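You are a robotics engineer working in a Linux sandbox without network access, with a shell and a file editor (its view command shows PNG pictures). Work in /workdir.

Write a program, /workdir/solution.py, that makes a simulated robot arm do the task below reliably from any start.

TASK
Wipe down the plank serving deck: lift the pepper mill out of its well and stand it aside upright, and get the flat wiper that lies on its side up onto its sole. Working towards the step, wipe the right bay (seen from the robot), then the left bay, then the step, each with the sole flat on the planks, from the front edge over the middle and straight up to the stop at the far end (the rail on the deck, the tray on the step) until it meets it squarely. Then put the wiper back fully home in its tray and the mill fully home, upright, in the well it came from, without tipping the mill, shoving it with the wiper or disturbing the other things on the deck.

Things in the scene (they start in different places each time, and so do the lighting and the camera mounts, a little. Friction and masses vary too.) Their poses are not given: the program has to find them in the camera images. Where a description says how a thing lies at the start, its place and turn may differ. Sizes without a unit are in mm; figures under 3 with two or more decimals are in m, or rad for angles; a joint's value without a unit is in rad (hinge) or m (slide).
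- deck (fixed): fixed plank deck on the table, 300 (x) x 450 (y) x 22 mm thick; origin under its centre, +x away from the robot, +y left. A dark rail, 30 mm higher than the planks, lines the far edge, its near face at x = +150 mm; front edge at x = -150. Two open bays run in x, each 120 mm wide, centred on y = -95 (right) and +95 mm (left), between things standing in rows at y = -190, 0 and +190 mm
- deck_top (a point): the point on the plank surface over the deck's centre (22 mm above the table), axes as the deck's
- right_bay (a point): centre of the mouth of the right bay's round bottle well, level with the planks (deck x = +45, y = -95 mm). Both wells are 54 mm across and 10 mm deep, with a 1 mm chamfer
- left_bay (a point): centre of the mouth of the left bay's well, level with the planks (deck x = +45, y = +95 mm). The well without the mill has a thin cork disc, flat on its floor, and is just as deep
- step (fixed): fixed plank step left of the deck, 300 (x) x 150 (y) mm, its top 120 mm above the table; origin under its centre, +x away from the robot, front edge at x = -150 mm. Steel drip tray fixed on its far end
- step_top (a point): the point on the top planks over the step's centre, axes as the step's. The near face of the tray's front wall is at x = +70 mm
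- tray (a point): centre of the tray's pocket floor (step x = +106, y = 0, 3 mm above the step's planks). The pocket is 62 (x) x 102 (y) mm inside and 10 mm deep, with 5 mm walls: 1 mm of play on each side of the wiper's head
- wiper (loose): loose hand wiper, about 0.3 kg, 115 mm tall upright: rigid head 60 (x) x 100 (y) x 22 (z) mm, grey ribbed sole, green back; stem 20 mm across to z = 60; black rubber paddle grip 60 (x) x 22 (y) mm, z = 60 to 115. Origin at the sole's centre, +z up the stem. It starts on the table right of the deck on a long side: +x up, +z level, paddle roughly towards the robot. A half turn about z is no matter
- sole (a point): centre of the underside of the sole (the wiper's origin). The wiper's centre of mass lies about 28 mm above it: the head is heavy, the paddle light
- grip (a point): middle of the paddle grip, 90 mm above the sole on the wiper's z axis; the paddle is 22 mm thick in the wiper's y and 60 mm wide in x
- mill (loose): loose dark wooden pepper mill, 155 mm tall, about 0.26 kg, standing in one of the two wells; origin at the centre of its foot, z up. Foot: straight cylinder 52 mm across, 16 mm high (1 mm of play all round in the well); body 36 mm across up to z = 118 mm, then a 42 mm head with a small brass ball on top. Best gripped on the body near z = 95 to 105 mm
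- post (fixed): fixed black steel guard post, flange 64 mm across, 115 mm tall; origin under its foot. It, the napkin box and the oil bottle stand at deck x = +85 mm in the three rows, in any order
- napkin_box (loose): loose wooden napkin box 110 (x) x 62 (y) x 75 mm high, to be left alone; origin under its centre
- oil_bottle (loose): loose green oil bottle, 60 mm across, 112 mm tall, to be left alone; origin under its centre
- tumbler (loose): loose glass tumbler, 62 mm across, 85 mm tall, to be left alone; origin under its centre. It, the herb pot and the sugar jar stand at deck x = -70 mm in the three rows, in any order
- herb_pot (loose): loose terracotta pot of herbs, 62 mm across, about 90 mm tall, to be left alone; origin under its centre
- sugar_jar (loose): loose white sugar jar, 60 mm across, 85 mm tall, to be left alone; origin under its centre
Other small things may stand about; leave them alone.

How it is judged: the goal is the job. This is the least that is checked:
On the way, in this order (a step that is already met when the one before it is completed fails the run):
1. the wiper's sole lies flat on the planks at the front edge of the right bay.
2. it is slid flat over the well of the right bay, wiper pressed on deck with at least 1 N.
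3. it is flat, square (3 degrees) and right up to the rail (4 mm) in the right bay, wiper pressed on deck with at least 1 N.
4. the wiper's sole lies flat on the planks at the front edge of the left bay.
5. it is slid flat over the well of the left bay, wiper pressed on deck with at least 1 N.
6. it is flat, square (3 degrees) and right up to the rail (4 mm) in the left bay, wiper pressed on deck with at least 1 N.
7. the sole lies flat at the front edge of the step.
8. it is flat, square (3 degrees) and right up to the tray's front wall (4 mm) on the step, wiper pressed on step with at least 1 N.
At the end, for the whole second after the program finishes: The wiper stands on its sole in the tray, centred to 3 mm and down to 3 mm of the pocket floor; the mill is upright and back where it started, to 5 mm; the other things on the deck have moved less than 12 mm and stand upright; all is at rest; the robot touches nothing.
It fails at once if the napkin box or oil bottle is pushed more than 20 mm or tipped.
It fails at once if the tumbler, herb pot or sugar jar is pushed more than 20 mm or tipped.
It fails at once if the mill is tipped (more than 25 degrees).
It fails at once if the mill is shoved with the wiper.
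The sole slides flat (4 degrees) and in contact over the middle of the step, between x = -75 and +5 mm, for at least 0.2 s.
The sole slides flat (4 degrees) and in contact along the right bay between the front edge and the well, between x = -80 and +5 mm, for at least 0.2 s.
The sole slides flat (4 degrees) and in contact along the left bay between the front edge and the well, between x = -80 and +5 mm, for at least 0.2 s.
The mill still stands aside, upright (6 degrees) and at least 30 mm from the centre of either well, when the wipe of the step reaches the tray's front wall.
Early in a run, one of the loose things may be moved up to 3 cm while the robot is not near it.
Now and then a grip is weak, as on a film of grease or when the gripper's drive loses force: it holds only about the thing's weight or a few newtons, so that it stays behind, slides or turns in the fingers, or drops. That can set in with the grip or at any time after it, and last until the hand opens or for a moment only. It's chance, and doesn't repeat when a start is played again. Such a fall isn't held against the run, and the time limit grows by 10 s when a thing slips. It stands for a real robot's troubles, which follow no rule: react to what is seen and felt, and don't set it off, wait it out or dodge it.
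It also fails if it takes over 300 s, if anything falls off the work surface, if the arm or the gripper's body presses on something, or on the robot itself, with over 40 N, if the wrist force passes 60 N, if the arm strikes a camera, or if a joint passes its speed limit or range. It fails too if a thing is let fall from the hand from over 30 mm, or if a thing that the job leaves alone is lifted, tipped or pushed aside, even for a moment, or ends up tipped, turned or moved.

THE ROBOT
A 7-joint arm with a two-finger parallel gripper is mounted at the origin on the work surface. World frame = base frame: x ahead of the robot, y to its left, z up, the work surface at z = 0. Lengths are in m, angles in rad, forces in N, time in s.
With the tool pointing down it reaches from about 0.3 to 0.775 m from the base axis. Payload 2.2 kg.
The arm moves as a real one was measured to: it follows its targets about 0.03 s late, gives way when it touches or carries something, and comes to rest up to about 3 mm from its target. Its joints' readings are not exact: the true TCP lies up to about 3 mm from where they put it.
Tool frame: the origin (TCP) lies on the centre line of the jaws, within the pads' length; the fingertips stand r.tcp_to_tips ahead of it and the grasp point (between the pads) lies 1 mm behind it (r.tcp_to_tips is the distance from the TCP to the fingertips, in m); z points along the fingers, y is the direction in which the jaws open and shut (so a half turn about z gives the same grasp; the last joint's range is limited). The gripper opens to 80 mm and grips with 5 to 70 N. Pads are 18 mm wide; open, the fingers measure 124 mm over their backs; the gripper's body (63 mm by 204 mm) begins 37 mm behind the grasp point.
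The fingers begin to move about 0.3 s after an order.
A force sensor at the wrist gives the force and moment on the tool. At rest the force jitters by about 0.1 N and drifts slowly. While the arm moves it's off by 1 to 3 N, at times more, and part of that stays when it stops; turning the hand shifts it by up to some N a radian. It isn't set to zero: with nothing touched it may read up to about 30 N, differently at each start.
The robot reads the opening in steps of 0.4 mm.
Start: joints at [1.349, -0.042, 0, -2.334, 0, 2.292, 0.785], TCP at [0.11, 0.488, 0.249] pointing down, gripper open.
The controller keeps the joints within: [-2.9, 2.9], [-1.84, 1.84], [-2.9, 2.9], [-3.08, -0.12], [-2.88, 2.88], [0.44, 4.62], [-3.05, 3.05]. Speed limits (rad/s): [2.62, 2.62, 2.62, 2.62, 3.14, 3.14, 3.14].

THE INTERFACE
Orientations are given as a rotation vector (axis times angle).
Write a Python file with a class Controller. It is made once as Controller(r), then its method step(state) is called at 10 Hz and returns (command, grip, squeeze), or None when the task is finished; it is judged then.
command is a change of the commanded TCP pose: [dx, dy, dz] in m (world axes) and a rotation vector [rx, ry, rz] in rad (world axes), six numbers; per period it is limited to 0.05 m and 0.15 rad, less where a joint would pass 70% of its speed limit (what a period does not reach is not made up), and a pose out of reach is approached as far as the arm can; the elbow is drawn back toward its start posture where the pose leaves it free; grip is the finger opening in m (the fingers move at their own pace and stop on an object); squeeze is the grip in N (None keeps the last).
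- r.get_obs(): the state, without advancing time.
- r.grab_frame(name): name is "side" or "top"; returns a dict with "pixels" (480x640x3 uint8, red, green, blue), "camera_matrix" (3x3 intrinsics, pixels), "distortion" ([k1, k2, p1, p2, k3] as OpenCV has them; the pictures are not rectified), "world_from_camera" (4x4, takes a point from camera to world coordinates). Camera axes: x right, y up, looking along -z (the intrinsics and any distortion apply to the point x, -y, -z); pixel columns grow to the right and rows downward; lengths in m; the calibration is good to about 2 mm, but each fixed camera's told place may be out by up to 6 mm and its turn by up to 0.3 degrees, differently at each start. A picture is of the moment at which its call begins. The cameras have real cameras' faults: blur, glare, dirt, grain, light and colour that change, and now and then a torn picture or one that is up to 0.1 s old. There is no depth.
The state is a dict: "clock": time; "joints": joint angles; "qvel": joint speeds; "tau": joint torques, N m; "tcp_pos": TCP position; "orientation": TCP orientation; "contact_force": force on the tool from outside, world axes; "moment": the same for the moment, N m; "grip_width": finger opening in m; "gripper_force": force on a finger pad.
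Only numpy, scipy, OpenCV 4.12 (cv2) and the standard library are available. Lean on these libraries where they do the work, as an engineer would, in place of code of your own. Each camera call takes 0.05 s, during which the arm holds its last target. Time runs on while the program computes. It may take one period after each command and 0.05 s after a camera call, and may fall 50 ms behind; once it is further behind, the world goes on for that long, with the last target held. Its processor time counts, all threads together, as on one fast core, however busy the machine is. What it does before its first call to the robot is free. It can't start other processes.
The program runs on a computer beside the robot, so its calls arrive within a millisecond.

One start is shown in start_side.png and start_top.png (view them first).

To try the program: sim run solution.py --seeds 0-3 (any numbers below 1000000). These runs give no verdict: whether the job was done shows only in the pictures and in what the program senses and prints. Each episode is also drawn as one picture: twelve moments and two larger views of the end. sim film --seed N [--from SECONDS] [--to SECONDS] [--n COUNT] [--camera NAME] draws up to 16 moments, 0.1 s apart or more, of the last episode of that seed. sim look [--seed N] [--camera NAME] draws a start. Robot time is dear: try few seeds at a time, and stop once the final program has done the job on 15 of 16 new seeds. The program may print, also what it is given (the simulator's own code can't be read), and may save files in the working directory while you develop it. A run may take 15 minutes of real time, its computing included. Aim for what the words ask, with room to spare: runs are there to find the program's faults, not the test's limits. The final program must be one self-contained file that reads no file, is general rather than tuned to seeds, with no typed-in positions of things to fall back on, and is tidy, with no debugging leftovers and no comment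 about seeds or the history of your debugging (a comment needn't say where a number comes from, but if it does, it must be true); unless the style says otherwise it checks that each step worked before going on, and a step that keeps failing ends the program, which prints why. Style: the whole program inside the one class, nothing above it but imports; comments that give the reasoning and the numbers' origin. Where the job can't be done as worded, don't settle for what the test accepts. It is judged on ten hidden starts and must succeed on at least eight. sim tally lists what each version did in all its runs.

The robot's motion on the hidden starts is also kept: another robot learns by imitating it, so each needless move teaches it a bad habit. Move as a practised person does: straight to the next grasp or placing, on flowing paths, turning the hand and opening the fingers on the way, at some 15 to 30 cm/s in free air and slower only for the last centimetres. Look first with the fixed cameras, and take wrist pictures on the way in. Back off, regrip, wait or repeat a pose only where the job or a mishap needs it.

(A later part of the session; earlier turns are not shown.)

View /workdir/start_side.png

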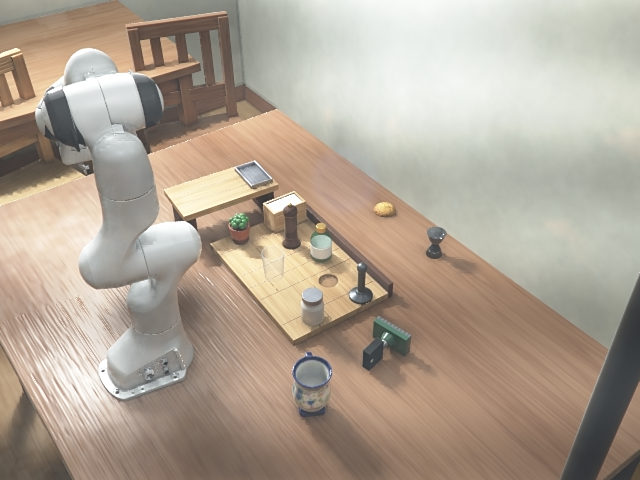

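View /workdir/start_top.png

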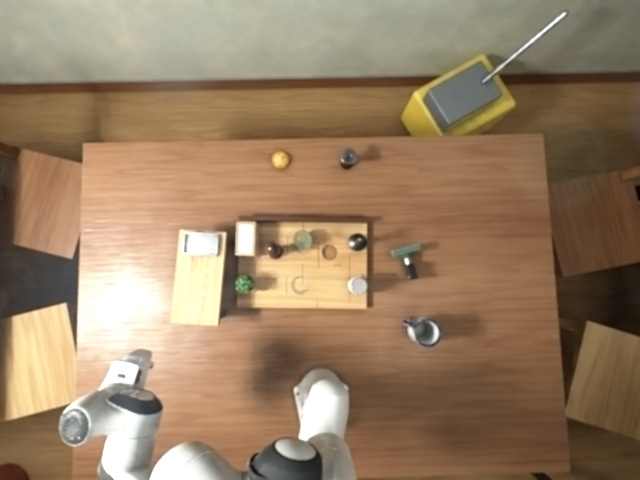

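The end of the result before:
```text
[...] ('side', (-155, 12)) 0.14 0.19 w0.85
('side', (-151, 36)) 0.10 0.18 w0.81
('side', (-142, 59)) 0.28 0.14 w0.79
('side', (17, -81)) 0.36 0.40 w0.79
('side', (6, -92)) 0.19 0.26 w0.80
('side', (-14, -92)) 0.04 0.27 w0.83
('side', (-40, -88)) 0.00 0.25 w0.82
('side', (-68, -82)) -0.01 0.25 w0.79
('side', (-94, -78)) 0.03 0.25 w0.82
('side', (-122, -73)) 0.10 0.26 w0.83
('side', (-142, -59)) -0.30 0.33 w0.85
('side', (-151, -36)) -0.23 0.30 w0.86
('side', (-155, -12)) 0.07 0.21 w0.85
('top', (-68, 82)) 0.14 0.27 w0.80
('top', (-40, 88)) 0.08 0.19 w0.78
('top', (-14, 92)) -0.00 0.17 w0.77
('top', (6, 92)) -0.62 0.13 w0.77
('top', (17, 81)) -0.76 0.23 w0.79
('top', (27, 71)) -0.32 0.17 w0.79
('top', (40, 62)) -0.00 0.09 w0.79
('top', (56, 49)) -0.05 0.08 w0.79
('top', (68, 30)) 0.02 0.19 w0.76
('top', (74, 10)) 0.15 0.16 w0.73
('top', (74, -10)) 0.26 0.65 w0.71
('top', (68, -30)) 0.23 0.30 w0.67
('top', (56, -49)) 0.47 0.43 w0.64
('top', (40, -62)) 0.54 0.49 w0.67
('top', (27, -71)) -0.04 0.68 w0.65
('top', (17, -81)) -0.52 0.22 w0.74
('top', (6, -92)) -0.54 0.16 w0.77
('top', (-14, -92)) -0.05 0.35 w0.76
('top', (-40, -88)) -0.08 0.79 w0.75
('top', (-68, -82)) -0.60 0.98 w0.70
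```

```bash
cd /workdir; mkdir -p logs; cat > exp_body.py <<'E'
class Controller(V):
    def __init__(self,r):
        V.__init__(self); self.r=r; self.job=self.run(); self.log=[]; self.frames=[]; self.tag=''
        self.grip,self.sq=0.08,20
    def step(self,s):
        self.s=s
        try: c=next(self.job)
        except StopIteration:
            import pickle,time; fn='logs/%d.pkl'%time.time_ns(); pickle.dump((self.log,self.frames),open('/workdir/'+fn,'wb')); print(fn); return None
        self.log.append(dict(s,cmd=self.p.copy(),tag=self.tag,cR=self.R.as_rotvec()))
        return c,self.grip,self.sq
    def look(self,n=1,cams=('side','top')):
        fr={c:[] for c in cams}
        for i in range(n):
            for c in cams: fr[c].append(self.r.grab_frame(c))
        self.frames.append((self.tag,self.s,fr))
        return [self.view(c,fr[c]) for c in cams]
    def tool(self,yaw): return Rot.from_euler('xz',[np.pi,yaw])
    def to(self,p,R=None):
        R=self.R if R is None else R
        c=np.r_[p-self.p,(R*self.R.inv()).as_rotvec()]; self.p,self.R=np.array(p),R
        yield c
    def wait(self,n):
        for i in range(n): yield from self.to(self.p)
    def move(self,pts,yaw=None,v=0.27,rad=0.05):
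        P=[self.p]+[np.array(p,float) for p in pts]; C=[P[0]]
        for a,b,c in zip(P,P[1:],P[2:]):
            u=b+(a-b)*min(.5,rad/np.linalg.norm(a-b)); w=b+(c-b)*min(.5,rad/np.linalg.norm(c-b)); t=np.linspace(0,1,15)[:,None]
            C+=list((1-t)**2*u+2*t*(1-t)*b+t*t*w)
        C=np.array(C+[P[-1]]); s=np.r_[0,np.linalg.norm(np.diff(C,axis=0),axis=1).cumsum()]
        g=np.linspace(0,s[-1],200); sp=np.minimum(v,np.sqrt(2*.5*np.minimum(g,s[-1]-g)))
        t=np.r_[0,(np.diff(g)*2/(sp[1:]+sp[:-1])).cumsum()]; n=int(np.ceil(t[-1]/.1))
        R0=self.R; dR=((self.tool(yaw) if yaw is not None else R0)*R0.inv()).as_rotvec()
        for k in range(1,n+1):
            x=np.interp(t[-1]*k/n,t,g); f=min(1,k/n/.85); f=f*f*(3-2*f)
            yield from self.to(np.array([np.interp(x,s,c) for c in C.T]),Rot.from_rotvec(dR*f)*R0)
    def creep(self,d,F,n=40):
        d=np.array(d); f0=self.s['contact_force'].copy()
        for i in range(n):
            yield from self.to(self.p+d)
            if -(self.s['contact_force']-f0)@d/np.linalg.norm(d)>F: break
    def run(self):
        self.p,self.R=self.s['tcp_pos'].copy(),Rot.from_rotvec(self.s['orientation'])
        vs=self.look(3); o={}
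        F=lambda k,r,b=np.eye(3):[self.refine(v,k,p,b) for v,(p,_) in zip(vs,r[0])]
        o['deck']=F('deck',self.search(vs,'deck',np.array([.54,0,0]),(.15,.2),np.radians(np.arange(-12,13,1.5))))
        D=o['deck'][0][0]; R,p=self.place(D)
        o['step']=F('step',self.search(vs,'step',p+R@[0,.35,0],(.12,.1),np.radians(np.arange(-14,15,2))+D[3],h=.12))
        o['wiper']=F('wiper',self.search(vs,'wiper',p+R@[0.05,-.38,.03],(.15,.12),np.radians(np.arange(-40,41,5)),LY,h=.04),LY)
        o['mill']=F('mill',max([self.search(vs,'mill',p+R@[.045,y,.012],(.012,.012),[0],h=.08) for y in(-.095,.095)],key=lambda x:x[1]))
        o['foot']=[self.refine(v,'foot',self.search([v],'foot',np.zeros(3),(.024,.024),[0],h=.01,slack=1,res=.002)[0][0][0]) for v in vs]
        poses={k:o[k][0][0] for k in o}; poses['foot']=np.zeros(4)
        P,x=self.bundle(vs,poses,{k:[x[1] for x in o[k]] for k in o}); self.fix={'side':x[:6],'top':x[6:]}
        print(P,x); R,p=self.place(P['deck']); yaw=P['deck'][3]; dk=lambda *a:p+R@a; Z=np.array([0,0,1.])
        by=np.sign(((P['mill'][:3]-p)@R)[1])*.095
        m=dk(.045,by,.012+.127)
        self.tag='app'; yield from self.move([self.p*[1,1,0]*.6+m*[1,1,0]*.4+Z*.26,m+Z*.08,m],yaw,rad=.1)
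        self.tag='rest'; yield from self.wait(5); self.look()
        self.tag='close'; self.grip,self.sq=0,30; yield from self.wait(12); self.look()
        self.tag='lift'; yield from self.move([m+Z*.02]); yield from self.wait(4)
        a=dk(.21,by,.127+.008)
        self.tag='carry'; yield from self.move([m+Z*.055,a+Z*.06,a],v=.18,rad=.03)
        self.tag='down'; yield from self.creep(-Z*.001,10); yield from self.wait(4)
        self.tag='open'; self.grip=.08; yield from self.wait(7)
        W=P['wiper']; h=np.array([np.cos(W[3]),np.sin(W[3]),0]); edge=W[:3]*[1,1,0]
        g=edge-h*.098+Z*.036
        self.tag='app2'; yield from self.move([self.p+Z*.07,g+Z*.17,g],W[3],rad=.08)
        self.tag='rest'; yield from self.wait(4); self.look()
        self.tag='close2'; self.grip,self.sq=0,5; yield from self.wait(13); self.look()
        self.tag='pivot'
        for t in np.linspace(0,1,17)[1:]:
            a=np.pi/2*t*t*(3-2*t); yield from self.to(edge+h*(-.098*np.cos(a)+.036*np.sin(a))+Z*(.098*np.sin(a)+.036*np.cos(a)-.002*np.sin(a)))
        self.tag='rest'; yield from self.wait(4); self.look()
        self.tag='squeeze'; self.sq=60; yield from self.wait(6); self.look(2)
        a=dk(-.123+.006,-.095,.022+.098)
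        self.tag='carry2'; yield from self.move([self.p+Z*.04,dk(-.15,-.3,.135),dk(-.15,-.095,.135),a+Z*.008],yaw,rad=.04)
        self.tag='down'; yield from self.creep(-Z*.001,10); yield from self.wait(4); self.look()
        self.tag='wipe'; yield from self.move([self.p+R@[.23,0,0]],v=.15)
        self.tag='rail'; yield from self.creep(R@[.001,0,0],10); yield from self.wait(4); self.look(2)
E
cat vis.py exp_body.py > exp.py; sim run exp.py --seeds 1
cat > show.py <<'E'
import pickle,sys,numpy as np
from scipy.spatial.transform import Rotation as Rot
np.set_printoptions(precision=1,suppress=True,linewidth=200,floatmode='fixed')
log=pickle.load(open(sys.argv[1],'rb'))[0]
a,b=(float(sys.argv[2]),float(sys.argv[3])) if len(sys.argv)>2 else (0,999)
f=lambda v,p=1:' '.join('%*.*f'%(5+(p>1),p,x) for x in v)
for p,l in zip(log,log[1:]):
    if a<=l['clock']<=b: print('%5.2f %-8s'%(l['clock'],p['tag'][:8]),f(l['tcp_pos']*1e3),'|e',f((l['tcp_pos']-p['cmd'])*1e3),'|r',f(np.degrees((Rot.from_rotvec(l['orientation'])*Rot.from_rotvec(p['cR']).inv()).as_rotvec())),'|F',f(l['contact_force']-log[0]['contact_force']),'|M',f(l['moment']-log[0]['moment'],2),'|w %.1f %.1f'%(l['grip_width']*1e3,l['gripper_force']))
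E
```

```text
seed 1: ran (29.15 s, 0.75 s of it while the program computed)
  peaks (forces smoothed over 0.04 s; joint_speed as a share of its limit): {'wrist_N': 16.74, 'joint_speed': 0.42}
  printed:
    {'deck': array([0.47994371, 0.09852783, 0.        , 0.09011631]), 'step': array([0.38713427, 0.41140676, 0.        , 0.07760566]), 'wiper': array([ 0.55449088, -0.25428692,  0.03      ,  0.01791011]), 'mill': array([0.51582311, 0.19512199, 0.012     , 0.        ]), 'foot': array([0., 0., 0., 0.])} [ 1.50031381e-03 -6.67106873e-04  1.57270529e-03 -7.33020488e-04
      1.92555152e-03  1.38472639e-03 -2.73470670e-03 -1.46927841e-03
      4.94310002e-06  2.24453887e-03 -3.59809594e-03 -1.88376777e-03]
    logs/1799221919600626271.pkl
seed 1 drawn, picture: /workdir/pics/film_17_1.png
1 run
```

```bash
cd /workdir; python3 show.py logs/$(ls logs|tail -1) 0 15
```

```bash
cd /workdir; python3 show.py logs/$(ls logs|tail -1) 15 30
```

View /workdir/pics/film_17_1.png

```text
 1.15 app      110.8 486.6 248.6 |e  -1.1   1.3  -0.1 |r   0.0   0.0   0.1 |F  -0.7   0.1  -0.3 |M  -0.01   0.06   0.01 |w 80.6 0.0
 1.25 app      115.5 484.6 248.4 |e  -2.1   3.3  -0.7 |r  -0.0   0.0   0.2 |F  -0.5   0.5   0.1 |M   0.06   0.07  -0.00 |w 80.6 0.0
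 1.35 app      124.6 478.6 248.8 |e  -2.6   4.1  -1.0 |r  -0.1   0.1   0.3 |F  -0.6   0.3   0.1 |M   0.05   0.04  -0.01 |w 80.6 0.0
 1.45 app      137.4 469.4 250.1 |e  -3.2   4.5  -0.6 |r  -0.0   0.1   0.3 |F   0.4   0.9  -0.4 |M   0.03   0.05   0.00 |w 80.2 0.0
 1.55 app      153.6 457.8 251.5 |e  -4.2   5.2  -0.4 |r   0.0   0.2   0.4 |F  -0.7   0.7   0.2 |M   0.04   0.06   0.01 |w 80.2 0.0
 1.65 app      173.9 443.6 252.7 |e  -4.7   5.8  -0.7 |r   0.1   0.2   0.5 |F  -1.4   1.6  -0.3 |M   0.04   0.04  -0.00 |w 80.2 0.0
 1.75 app      196.3 427.8 254.2 |e  -3.6   5.1  -0.6 |r   0.2   0.2   0.5 |F  -0.8   0.3  -0.4 |M   0.02   0.01  -0.01 |w 80.2 0.0
 1.85 app      217.8 412.1 255.5 |e  -3.5   4.7  -0.2 |r   0.2   0.1   0.5 |F  -0.1   0.3   2.1 |M  -0.00   0.02  -0.01 |w 80.2 0.0
 1.95 app      238.5 397.0 255.9 |e  -4.1   4.8  -0.1 |r   0.2   0.1   0.6 |F   0.1   0.7  -0.4 |M   0.02   0.04  -0.03 |w 80.2 0.0
 2.05 app      259.7 381.5 255.5 |e  -4.3   4.5  -0.0 |r   0.1   0.2   0.6 |F  -1.2   0.3   0.4 |M   0.03   0.03  -0.02 |w 80.2 0.0
 2.15 app      281.0 365.7 254.9 |e  -4.4   3.9   0.5 |r   0.1   0.2   0.6 |F  -0.8   1.2  -0.5 |M   0.04   0.01  -0.02 |w 80.2 0.0
 2.25 app      301.5 349.6 254.3 |e  -5.2   3.1   1.7 |r   0.2   0.2   0.6 |F  -0.1   0.2  -0.1 |M   0.06   0.03  -0.01 |w 80.2 0.0
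 2.35 app      321.9 333.8 251.8 |e  -6.0   2.4   1.6 |r   0.2   0.1   0.6 |F  -1.6   0.1   0.7 |M   0.02   0.05  -0.03 |w 80.2 0.0
 2.45 app      343.3 318.8 248.3 |e  -5.9   2.5   1.2 |r   0.2   0.1   0.6 |F  -1.8  -0.9   0.4 |M   0.06   0.04  -0.03 |w 80.2 0.0
 2.55 app      364.8 303.7 244.7 |e  -5.6   2.5   1.2 |r   0.0  -0.1   0.7 |F  -1.8   0.4  -0.6 |M   0.06   0.03  -0.03 |w 80.2 0.0
 2.65 app      385.7 288.4 241.3 |e  -5.8   2.3   1.3 |r  -0.0  -0.1   0.6 |F  -1.6   0.4   0.8 |M   0.07   0.05  -0.03 |w 80.2 0.0
 2.75 app      406.5 273.3 237.8 |e  -6.1   2.3   1.3 |r   0.0  -0.1   0.6 |F  -2.1  -0.3   1.3 |M   0.08   0.05  -0.02 |w 80.2 0.0
 2.85 app      427.6 258.2 234.2 |e  -6.3   2.3   1.3 |r  -0.0  -0.1   0.5 |F  -1.6   0.0   0.2 |M   0.09   0.03  -0.04 |w 80.2 0.0
 2.95 app      448.5 243.3 230.3 |e  -6.4   2.4   1.7 |r  -0.1  -0.2   0.2 |F  -3.2  -0.3   0.3 |M   0.08   0.03  -0.03 |w 80.2 0.0
 3.05 app      469.0 228.6 225.1 |e  -6.7   2.5   2.7 |r  -0.1  -0.2   0.2 |F  -2.5  -0.8  -0.3 |M   0.09   0.03  -0.03 |w 80.2 0.0
 3.15 app      488.9 214.1 216.9 |e  -6.6   2.2   4.2 |r  -0.1  -0.1   0.1 |F  -1.9   0.1   1.3 |M   0.06   0.02  -0.04 |w 80.2 0.0
 3.25 app      506.5 201.2 203.3 |e  -4.9   0.6   6.6 |r  -0.2  -0.1  -0.0 |F  -1.3   0.5   0.3 |M   0.03  -0.02  -0.02 |w 80.2 0.0
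 3.35 app      516.5 193.9 183.2 |e   0.3  -3.3   6.4 |r  -0.3   0.1  -0.1 |F  -1.6  -2.2   0.2 |M  -0.08  -0.12  -0.01 |w 80.2 0.0
 3.45 app      516.8 195.9 162.5 |e   0.5  -1.3   2.2 |r  -0.4   0.2  -0.1 |F  -2.1   0.3  -0.4 |M   0.06  -0.02  -0.03 |w 80.2 0.0
 3.55 app      515.0 199.1 149.3 |e  -1.2   1.9   0.8 |r  -0.3   0.0  -0.0 |F  -2.8   1.2  -1.0 |M   0.15   0.07  -0.01 |w 80.2 0.0
 3.65 app      515.4 197.8 142.8 |e  -0.8   0.6   1.2 |r  -0.3  -0.0  -0.1 |F  -2.4   0.1  -0.8 |M   0.07   0.03  -0.04 |w 80.2 0.0
 3.75 app      516.2 196.4 139.6 |e  -0.0  -0.8   0.6 |r  -0.2  -0.0  -0.1 |F  -1.5  -0.3  -0.4 |M   0.02  -0.02  -0.02 |w 80.2 0.0
 3.85 rest     516.0 197.4 138.8 |e  -0.2   0.2  -0.2 |r  -0.0   0.0  -0.1 |F  -2.1   0.4  -0.1 |M   0.07   0.02  -0.03 |w 80.2 0.0
 3.95 rest     515.8 198.2 138.6 |e  -0.5   1.0  -0.4 |r   0.1   0.0  -0.0 |F  -2.3   0.1  -0.0 |M   0.08   0.02  -0.03 |w 80.2 0.0
 4.05 rest     516.0 197.6 138.3 |e  -0.2   0.4  -0.7 |r   0.0   0.0  -0.0 |F  -2.4   0.2  -0.1 |M   0.05   0.01  -0.05 |w 80.2 0.0
 4.15 rest     516.2 197.4 138.3 |e  -0.1   0.2  -0.7 |r   0.0   0.0  -0.0 |F  -2.0  -0.0  -0.1 |M   0.06   0.02  -0.05 |w 80.2 0.0
 4.25 rest     516.1 197.7 138.4 |e  -0.1   0.5  -0.6 |r   0.0   0.0  -0.0 |F  -2.3  -0.0  -0.2 |M   0.06   0.01  -0.03 |w 80.2 0.0
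 4.45 close    516.1 197.7 138.4 |e  -0.1   0.5  -0.6 |r   0.0   0.0  -0.0 |F  -2.5  -0.0   0.0 |M   0.07   0.02  -0.03 |w 80.2 0.0
 4.55 close    516.0 197.9 138.4 |e  -0.2   0.7  -0.6 |r   0.0   0.0  -0.0 |F  -2.3   0.2  -0.1 |M   0.08   0.03  -0.04 |w 80.2 0.0
 4.65 close    516.1 197.6 138.4 |e  -0.1   0.5  -0.6 |r   0.0   0.0  -0.0 |F  -2.2  -0.3   0.1 |M   0.08   0.03  -0.04 |w 80.2 0.0
 4.75 close    516.2 197.6 138.4 |e  -0.0   0.4  -0.6 |r   0.0   0.0  -0.0 |F  -2.2   0.3   0.0 |M   0.06   0.02  -0.03 |w 73.9 0.0
 4.85 close    516.1 197.7 138.4 |e  -0.1   0.5  -0.6 |r   0.0   0.0  -0.0 |F  -2.1   0.2  -0.1 |M   0.07   0.02  -0.03 |w 64.4 0.0
 4.95 close    516.1 197.8 138.4 |e  -0.1   0.6  -0.6 |r   0.0   0.0  -0.0 |F  -2.2  -0.1   0.0 |M   0.06   0.02  -0.03 |w 54.5 0.0
 5.05 close    516.2 197.7 138.4 |e  -0.0   0.5  -0.6 |r   0.0   0.0  -0.0 |F  -2.4   0.1   0.1 |M   0.08   0.01  -0.04 |w 44.2 0.0
 5.15 close    516.2 197.9 138.5 |e  -0.0   0.7  -0.5 |r   0.1   0.0  -0.0 |F  -2.4   0.1  -1.8 |M   0.07   0.03  -0.02 |w 35.5 30.0
 5.25 close    516.2 197.9 138.4 |e  -0.1   0.8  -0.6 |r   0.0   0.0  -0.0 |F  -2.4   0.3   0.1 |M   0.09   0.00  -0.03 |w 35.5 30.0
 5.35 close    516.2 197.9 138.4 |e  -0.1   0.7  -0.6 |r   0.0   0.0  -0.0 |F  -2.3   0.4  -0.0 |M   0.10   0.01  -0.03 |w 35.5 30.0
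 5.45 close    516.2 197.9 138.4 |e  -0.0   0.7  -0.6 |r   0.0   0.0  -0.0 |F  -2.4   0.3   0.0 |M   0.09   0.00  -0.03 |w 35.5 30.0
 5.55 close    516.2 197.9 138.5 |e  -0.0   0.8  -0.5 |r   0.0   0.0  -0.0 |F  -2.4   0.4   0.2 |M   0.09   0.01  -0.04 |w 35.5 30.0
 5.75 lift     516.2 198.0 138.6 |e  -0.0   0.8  -2.0 |r   0.0   0.0  -0.0 |F  -2.2   0.4  -2.6 |M   0.08   0.00  -0.05 |w 35.5 30.0
 5.85 lift     516.5 197.9 140.1 |e   0.3   0.7  -5.3 |r   0.0  -0.1  -0.0 |F  -2.3   0.2  -4.1 |M   0.06   0.01  -0.03 |w 35.5 30.0
 5.95 lift     516.5 197.8 146.6 |e   0.3   0.6  -6.0 |r   0.1  -0.1  -0.0 |F  -2.7   0.2  -4.3 |M   0.06   0.02  -0.03 |w 35.5 30.0
 6.05 lift     516.1 197.7 155.2 |e  -0.1   0.6  -2.2 |r   0.1  -0.1  -0.0 |F  -1.9  -0.2  -1.9 |M   0.06   0.02  -0.04 |w 35.5 30.0
 6.15 lift     515.6 197.6 158.8 |e  -0.6   0.4  -0.2 |r   0.1  -0.0  -0.0 |F  -2.4   0.1  -2.2 |M   0.06   0.03  -0.03 |w 35.5 30.0
 6.25 lift     515.4 197.5 157.9 |e  -0.9   0.3  -1.1 |r   0.1   0.0  -0.0 |F  -2.3   0.4  -3.0 |M   0.05   0.03  -0.04 |w 35.5 30.0
 6.35 lift     515.2 197.4 157.4 |e  -1.0   0.2  -1.6 |r   0.0   0.1  -0.0 |F  -2.3  -0.1  -3.3 |M   0.07   0.00  -0.02 |w 35.5 30.0
 6.45 lift     515.2 197.4 157.4 |e  -1.0   0.2  -1.6 |r   0.0   0.1  -0.0 |F  -2.3   0.0  -3.2 |M   0.07   0.01  -0.02 |w 35.5 30.0
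 6.55 lift     515.2 197.4 157.3 |e  -1.0   0.2  -1.7 |r   0.0   0.1  -0.0 |F  -2.2   0.2  -3.2 |M   0.07   0.03  -0.03 |w 35.5 30.0
 6.65 carry    515.6 197.6 157.8 |e  -0.6   0.4  -3.7 |r   0.0   0.0  -0.0 |F  -2.5   0.0  -3.7 |M   0.05   0.04  -0.05 |w 35.5 30.0
 6.75 carry    516.5 197.9 161.9 |e   0.2   0.7  -7.0 |r   0.1  -0.1  -0.0 |F  -1.8   0.2  -4.3 |M   0.07  -0.00  -0.05 |w 35.5 30.0
 6.85 carry    516.9 198.0 173.3 |e  -0.0   0.8  -8.0 |r   0.1  -0.2  -0.0 |F  -2.3   0.5  -4.8 |M   0.07   0.05  -0.04 |w 35.5 30.0
 6.95 carry    522.0 198.5 188.9 |e  -7.1   0.2  -3.1 |r   0.2  -0.3  -0.1 |F  -5.3   0.3  -2.2 |M   0.08   0.29  -0.02 |w 35.5 30.0
 7.05 carry    537.5 199.2 198.1 |e  -9.3  -0.7   3.9 |r   0.2  -0.4  -0.2 |F  -2.8   0.0  -0.9 |M   0.07   0.15  -0.02 |w 35.5 30.0
 7.15 carry    557.7 199.9 194.7 |e  -6.9  -1.7   0.5 |r  -0.1  -0.3  -0.1 |F  -2.3   1.0  -2.5 |M   0.03  -0.03  -0.04 |w 35.5 30.0
 7.25 carry    576.6 201.8 189.5 |e  -5.9  -1.4  -4.9 |r  -0.2  -0.3  -0.1 |F  -2.2  -0.2  -4.8 |M   0.09  -0.00  -0.03 |w 35.5 30.0
 7.35 carry    594.0 204.0 191.0 |e  -6.4  -0.8  -3.5 |r  -0.1  -0.4  -0.1 |F  -3.3  -0.3  -3.2 |M   0.11   0.03  -0.04 |w 35.5 30.0
 7.45 carry    611.2 205.4 194.1 |e  -7.1  -1.0  -0.5 |r  -0.1  -0.4  -0.1 |F  -2.0   0.1  -1.5 |M   0.08   0.04  -0.04 |w 35.5 30.0
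 7.55 carry    629.0 206.7 193.7 |e  -7.1  -1.4  -1.1 |r  -0.1  -0.4  -0.1 |F  -2.7  -0.6  -2.8 |M   0.07   0.06  -0.03 |w 35.5 30.0
 7.65 carry    647.1 208.4 191.8 |e  -6.9  -1.3  -2.9 |r  -0.2  -0.4  -0.1 |F  -2.6  -0.6  -3.3 |M   0.09   0.02  -0.04 |w 35.5 30.0
 7.75 carry    664.3 210.2 189.8 |e  -6.5  -1.0   0.4 |r  -0.1  -0.3  -0.1 |F  -2.5  -0.9  -1.2 |M   0.10  -0.01  -0.02 |w 35.5 30.0
 7.85 carry    676.9 211.2 179.9 |e  -2.7  -0.8   5.6 |r  -0.2  -0.1  -0.1 |F  -1.5   0.9  -0.6 |M   0.13  -0.23  -0.01 |w 35.5 30.0
 7.95 carry    680.3 211.3 159.3 |e  -0.2  -0.7   1.9 |r  -0.3   0.3  -0.1 |F  -1.1  -0.1  -2.9 |M  -0.01   0.01  -0.03 |w 35.5 30.0
 8.05 carry    679.9 212.2 141.6 |e  -0.7   0.1  -3.3 |r  -0.2   0.2  -0.1 |F  -2.9   0.9  -5.5 |M   0.09   0.03  -0.03 |w 35.5 30.0
 8.15 carry    679.6 212.7 134.8 |e  -1.0   0.7  -2.7 |r  -0.1   0.1  -0.0 |F  -2.3   0.1  -3.6 |M   0.10   0.02  -0.03 |w 35.5 30.0
 8.25 carry    679.6 212.4 133.7 |e  -0.9   0.4  -1.3 |r  -0.1   0.1  -0.1 |F  -2.4  -0.1  -3.1 |M   0.06   0.01  -0.02 |w 35.5 30.0
 8.35 down     679.7 212.2 133.2 |e  -0.9   0.1  -0.8 |r   0.0   0.1  -0.1 |F  -2.3  -0.1  -2.8 |M   0.06   0.02  -0.02 |w 35.5 30.0
 8.45 down     679.6 212.4 132.0 |e  -0.9   0.3  -1.0 |r   0.0   0.1  -0.0 |F  -2.0   0.2  -3.2 |M   0.08   0.02  -0.05 |w 35.5 30.0
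 8.55 down     679.6 212.6 130.7 |e  -0.9   0.5  -1.3 |r   0.0   0.1  -0.0 |F  -2.3   0.3  -3.0 |M   0.06   0.01  -0.02 |w 35.5 30.0
 8.65 down     679.7 212.4 129.8 |e  -0.9   0.4  -1.2 |r   0.0   0.1  -0.0 |F  -2.3   0.1  -3.2 |M   0.07   0.01  -0.03 |w 35.5 30.0
 8.75 down     679.7 212.3 129.0 |e  -0.8   0.3  -1.0 |r   0.0   0.1  -0.0 |F  -2.1  -0.0  -2.8 |M   0.06   0.03  -0.02 |w 35.5 30.0
 8.85 down     679.7 212.4 127.9 |e  -0.8   0.4  -1.1 |r   0.0   0.1  -0.0 |F  -2.2   0.0  -3.0 |M   0.06   0.02  -0.04 |w 35.5 30.0
 8.95 down     679.7 212.5 126.8 |e  -0.8   0.4  -1.2 |r   0.0   0.1  -0.0 |F  -4.1   0.4   3.4 |M   0.11   0.37  -0.03 |w 35.5 30.0
 9.05 down     679.9 212.6 126.8 |e  -0.7   0.5  -0.2 |r   0.0   0.1  -0.0 |F  -2.5   0.1  -0.9 |M   0.06   0.07  -0.03 |w 35.5 30.0
 9.15 down     679.9 212.6 126.8 |e  -0.7   0.5   0.8 |r   0.0   0.1  -0.0 |F  -2.5   0.2   0.7 |M   0.02   0.12  -0.04 |w 35.5 30.0
 9.25 down     680.0 212.6 126.7 |e  -0.6   0.6   1.7 |r   0.0   0.0  -0.0 |F  -2.8   0.3   2.3 |M  -0.01   0.18  -0.04 |w 35.5 30.0
 9.35 down     680.0 212.7 126.7 |e  -0.5   0.6   2.7 |r   0.0   0.0  -0.0 |F  -3.4  -0.1   3.9 |M  -0.03   0.26  -0.06 |w 35.5 30.0
 9.45 down     680.1 212.7 126.6 |e  -0.5   0.7   3.6 |r   0.0   0.0  -0.0 |F  -3.7  -0.1   5.8 |M  -0.09   0.32  -0.04 |w 35.5 30.0
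 9.55 down     680.1 212.7 126.6 |e  -0.4   0.7   4.6 |r   0.0   0.0  -0.0 |F  -3.9   0.1   7.2 |M  -0.11   0.41  -0.04 |w 35.5 29.9
 9.65 down     680.1 212.7 126.5 |e  -0.4   0.7   4.5 |r   0.0  -0.0  -0.0 |F  -4.0  -0.1   7.5 |M  -0.11   0.41  -0.05 |w 35.5 29.9
 9.75 down     680.1 212.7 126.5 |e  -0.4   0.7   4.5 |r   0.0  -0.0  -0.0 |F  -4.1  -0.1   8.0 |M  -0.12   0.42  -0.03 |w 35.5 29.9
 9.85 down     680.1 212.7 126.5 |e  -0.4   0.7   4.5 |r   0.0  -0.0  -0.0 |F  -4.3  -0.0   8.1 |M  -0.12   0.43  -0.05 |w 35.5 29.9
 9.95 down     680.2 212.7 126.5 |e  -0.4   0.7   4.5 |r   0.0  -0.0  -0.0 |F  -4.4  -0.1   8.2 |M  -0.11   0.44  -0.05 |w 35.5 29.9
10.05 open     680.2 212.7 126.5 |e  -0.4   0.7   4.5 |r   0.0  -0.0  -0.0 |F  -4.3   0.1   8.6 |M  -0.12   0.45  -0.04 |w 35.5 29.9
10.15 open     680.2 212.8 126.5 |e  -0.4   0.7   4.5 |r   0.0  -0.0  -0.0 |F  -4.3  -0.0   8.5 |M  -0.14   0.47  -0.06 |w 35.5 29.9
10.25 open     680.2 212.8 126.5 |e  -0.4   0.7   4.5 |r   0.0  -0.0  -0.0 |F  -4.3  -0.3   8.6 |M  -0.14   0.47  -0.05 |w 35.5 29.9
10.35 open     679.8 212.7 123.8 |e  -0.8   0.6   1.8 |r   0.0   0.1  -0.0 |F  -2.3  -0.2   0.4 |M   0.07   0.04  -0.02 |w 41.5 0.0
10.45 open     680.1 212.4 120.5 |e  -0.4   0.3  -1.5 |r   0.0   0.0  -0.0 |F  -2.1   0.2  -0.4 |M   0.07   0.01  -0.02 |w 51.0 0.0
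10.55 open     680.5 212.5 121.1 |e  -0.0   0.5  -0.9 |r   0.1  -0.1  -0.0 |F  -1.9  -0.0   0.1 |M   0.07   0.03  -0.03 |w 61.2 0.0
10.65 open     680.7 212.8 121.6 |e   0.1   0.7  -0.4 |r   0.1  -0.1  -0.0 |F  -2.2   0.2   0.3 |M   0.07   0.01  -0.04 |w 71.1 0.0
10.75 app2     680.9 212.8 122.3 |e   0.3   0.7  -2.7 |r   0.1  -0.1  -0.0 |F  -2.0   0.3  -0.6 |M   0.07   0.03  -0.04 |w 78.6 0.0
10.85 app2     681.3 212.8 127.2 |e   0.7   0.8  -4.7 |r   0.1  -0.2  -0.0 |F  -2.6   0.7  -0.6 |M   0.07   0.00  -0.04 |w 79.8 0.0
10.95 app2     681.4 212.9 138.4 |e   0.9   0.8  -5.7 |r   0.1  -0.3   0.0 |F  -1.8   0.7  -0.1 |M   0.07   0.01  -0.03 |w 79.8 0.0
11.05 app2     681.4 212.9 155.2 |e   1.1   1.1  -6.0 |r   0.2  -0.3   0.0 |F  -2.8   0.2   0.1 |M   0.10   0.01  -0.02 |w 80.2 0.0
11.15 app2     679.5 208.6 174.6 |e   4.1   7.4  -4.6 |r   0.1  -0.2  -0.1 |F  -1.1   1.8  -0.5 |M   0.26  -0.06  -0.03 |w 80.2 0.0
11.25 app2     671.8 190.4 189.8 |e   6.8  10.9   0.6 |r  -0.1   0.0  -0.1 |F  -0.6   2.6   2.0 |M   0.30  -0.07  -0.00 |w 80.2 0.0
11.35 app2     659.4 161.3 195.6 |e   5.9   5.6   2.4 |r  -0.2   0.3  -0.2 |F  -1.6   0.8   0.8 |M   0.03   0.00  -0.02 |w 80.2 0.0
11.45 app2     647.4 135.3 195.1 |e   5.4   3.8   0.7 |r  -0.2   0.2  -0.2 |F  -2.0  -1.0  -0.4 |M   0.01  -0.00  -0.02 |w 80.2 0.0
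11.55 app2     635.6 113.6 194.1 |e   5.1   6.1  -1.1 |r  -0.2   0.2  -0.1 |F  -2.3   0.1   0.4 |M   0.13   0.02  -0.01 |w 80.2 0.0
11.65 app2     624.1  90.2 195.3 |e   5.1   6.8  -0.6 |r  -0.3   0.2  -0.2 |F  -2.3  -0.1   0.1 |M   0.13   0.01  -0.02 |w 80.2 0.0
11.75 app2     612.3  64.6 196.8 |e   4.9   5.4   0.2 |r  -0.2   0.2  -0.2 |F  -2.0  -0.4   0.6 |M   0.07   0.00  -0.03 |w 80.2 0.0
11.85 app2     600.5  40.1 197.3 |e   4.6   4.9  -0.0 |r  -0.2   0.2  -0.2 |F  -2.8   0.0   1.1 |M   0.06  -0.00  -0.03 |w 80.2 0.0
11.95 app2     588.8  16.6 197.5 |e   4.5   5.6  -0.5 |r  -0.2   0.2  -0.2 |F  -1.7   0.0   0.6 |M   0.10  -0.01  -0.02 |w 80.2 0.0
12.05 app2     577.2  -7.4 198.3 |e   4.4   5.7  -0.4 |r  -0.2   0.2  -0.2 |F  -1.3   0.2  -0.2 |M   0.09  -0.00  -0.03 |w 80.2 0.0
12.15 app2     565.4 -31.9 199.2 |e   4.2   5.3  -0.3 |r  -0.2   0.2  -0.2 |F  -2.1   0.4  -0.5 |M   0.08   0.00  -0.02 |w 80.2 0.0
12.25 app2     553.7 -56.1 199.9 |e   3.9   5.2  -0.3 |r  -0.2   0.2  -0.2 |F  -2.3   0.8   0.2 |M   0.09   0.02  -0.04 |w 80.2 0.0
12.35 app2     542.0 -79.9 200.5 |e   3.8   5.4  -0.4 |r  -0.2   0.2  -0.2 |F  -1.4   0.1  -0.5 |M   0.08  -0.00  -0.03 |w 80.2 0.0
12.45 app2     530.3 -104.0 201.2 |e   3.7   5.5  -0.4 |r  -0.2   0.2  -0.2 |F  -1.8   0.3   0.5 |M   0.08   0.00  -0.02 |w 80.2 0.0
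12.55 app2     518.6 -128.2 202.0 |e   3.5   5.4  -0.4 |r  -0.1   0.1  -0.2 |F  -1.6   0.4   1.1 |M   0.07  -0.00  -0.03 |w 80.2 0.0
12.65 app2     506.9 -152.2 202.7 |e   3.3   5.5  -0.4 |r  -0.1   0.1  -0.2 |F  -1.9   0.3   0.9 |M   0.07   0.00  -0.02 |w 80.2 0.0
12.75 app2     495.3 -176.2 203.4 |e   3.2   5.6  -0.4 |r  -0.1   0.1  -0.2 |F  -2.8  -0.7   0.8 |M   0.08  -0.02  -0.03 |w 80.2 0.0
12.85 app2     483.5 -200.2 203.2 |e   2.9   5.6   1.0 |r  -0.1   0.1  -0.2 |F  -1.9   0.5   0.6 |M   0.07  -0.01  -0.03 |w 80.2 0.0
12.95 app2     471.3 -223.2 198.9 |e   1.6   5.3   5.5 |r  -0.1   0.2  -0.2 |F  -1.9   0.4   2.4 |M   0.06   0.02  -0.02 |w 80.2 0.0
13.05 app2     460.7 -242.2 184.9 |e  -0.9   3.3  10.0 |r   0.0   0.2  -0.2 |F  -3.5  -0.2   2.4 |M  -0.00   0.05  -0.04 |w 80.2 0.0
13.15 app2     454.9 -253.8 159.5 |e  -2.6   0.2   9.4 |r  -0.0   0.3  -0.2 |F  -3.3  -0.1   1.5 |M  -0.05   0.08  -0.04 |w 80.2 0.0
13.25 app2     454.2 -256.1 130.1 |e  -2.3  -0.1   6.6 |r  -0.1   0.4  -0.1 |F  -1.6   0.5   0.2 |M   0.02   0.03  -0.03 |w 80.2 0.0
13.35 app2     455.2 -254.0 103.2 |e  -1.3   2.0   6.0 |r  -0.1   0.3  -0.0 |F  -1.3   0.4  -0.5 |M   0.11  -0.03  -0.03 |w 80.2 0.0
13.45 app2     454.7 -253.6  79.9 |e  -1.9   2.5   4.6 |r  -0.1   0.3  -0.1 |F  -2.8  -0.6  -0.1 |M   0.10   0.01  -0.02 |w 80.2 0.0
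13.55 app2     454.3 -254.8  61.2 |e  -2.2   1.3   3.1 |r  -0.2   0.2  -0.1 |F  -2.6   0.2   0.0 |M   0.05   0.03  -0.03 |w 80.2 0.0
13.65 app2     454.8 -255.1  47.8 |e  -1.7   0.9   2.0 |r  -0.1   0.2  -0.1 |F  -1.8   0.0  -0.7 |M   0.05   0.01  -0.04 |w 80.2 0.0
13.75 app2     455.3 -254.8  39.7 |e  -1.2   1.3   0.7 |r  -0.1   0.1  -0.1 |F  -1.9   0.0  -0.2 |M   0.08   0.00  -0.03 |w 80.2 0.0
13.85 app2     455.6 -254.7  36.2 |e  -0.9   1.3   0.2 |r  -0.1   0.1  -0.1 |F  -2.2   0.3  -0.7 |M   0.07   0.01  -0.04 |w 80.2 0.0
13.95 rest     455.9 -254.9  35.9 |e  -0.6   1.1  -0.1 |r  -0.0  -0.0  -0.1 |F  -2.5   0.1  -0.1 |M   0.07   0.03  -0.05 |w 80.2 0.0
14.05 rest     456.2 -255.1  36.0 |e  -0.3   0.9   0.0 |r   0.0  -0.1  -0.0 |F  -2.1   0.2   0.1 |M   0.07   0.01  -0.02 |w 80.2 0.0
14.15 rest     456.1 -255.1  35.9 |e  -0.4   0.9  -0.1 |r   0.0  -0.0  -0.0 |F  -2.1   0.1   0.0 |M   0.06   0.00  -0.03 |w 80.2 0.0
14.25 rest     456.1 -255.1  35.8 |e  -0.4   1.0  -0.2 |r   0.0  -0.0  -0.0 |F  -2.4   0.2   0.2 |M   0.06   0.00  -0.03 |w 80.2 0.0
14.45 close2   456.1 -255.1  35.7 |e  -0.4   1.0  -0.3 |r   0.0  -0.0  -0.0 |F  -2.8   0.2   0.1 |M   0.06   0.02  -0.04 |w 80.2 0.0
14.55 close2   456.2 -254.9  35.7 |e  -0.3   1.1  -0.3 |r   0.0  -0.0  -0.0 |F  -2.4   0.3  -0.0 |M   0.07   0.01  -0.04 |w 80.2 0.0
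14.65 close2   456.1 -255.1  35.6 |e  -0.4   0.9  -0.4 |r   0.0  -0.0  -0.0 |F  -2.3  -0.2   0.1 |M   0.06   0.01  -0.03 |w 80.2 0.0
14.75 close2   456.1 -255.2  35.5 |e  -0.4   0.8  -0.5 |r   0.0  -0.0  -0.0 |F  -2.2  -0.1  -0.0 |M   0.05   0.01  -0.02 |w 73.9 0.0
14.85 close2   456.2 -255.1  35.5 |e  -0.3   0.9  -0.5 |r   0.0  -0.0  -0.0 |F  -2.5   0.2   0.3 |M   0.07   0.01  -0.03 |w 64.4 0.0
14.95 close2   456.2 -255.1  35.5 |e  -0.3   1.0  -0.5 |r   0.0  -0.0  -0.0 |F  -2.3   0.2   0.0 |M   0.05   0.01  -0.03 |w 54.5 0.0
```

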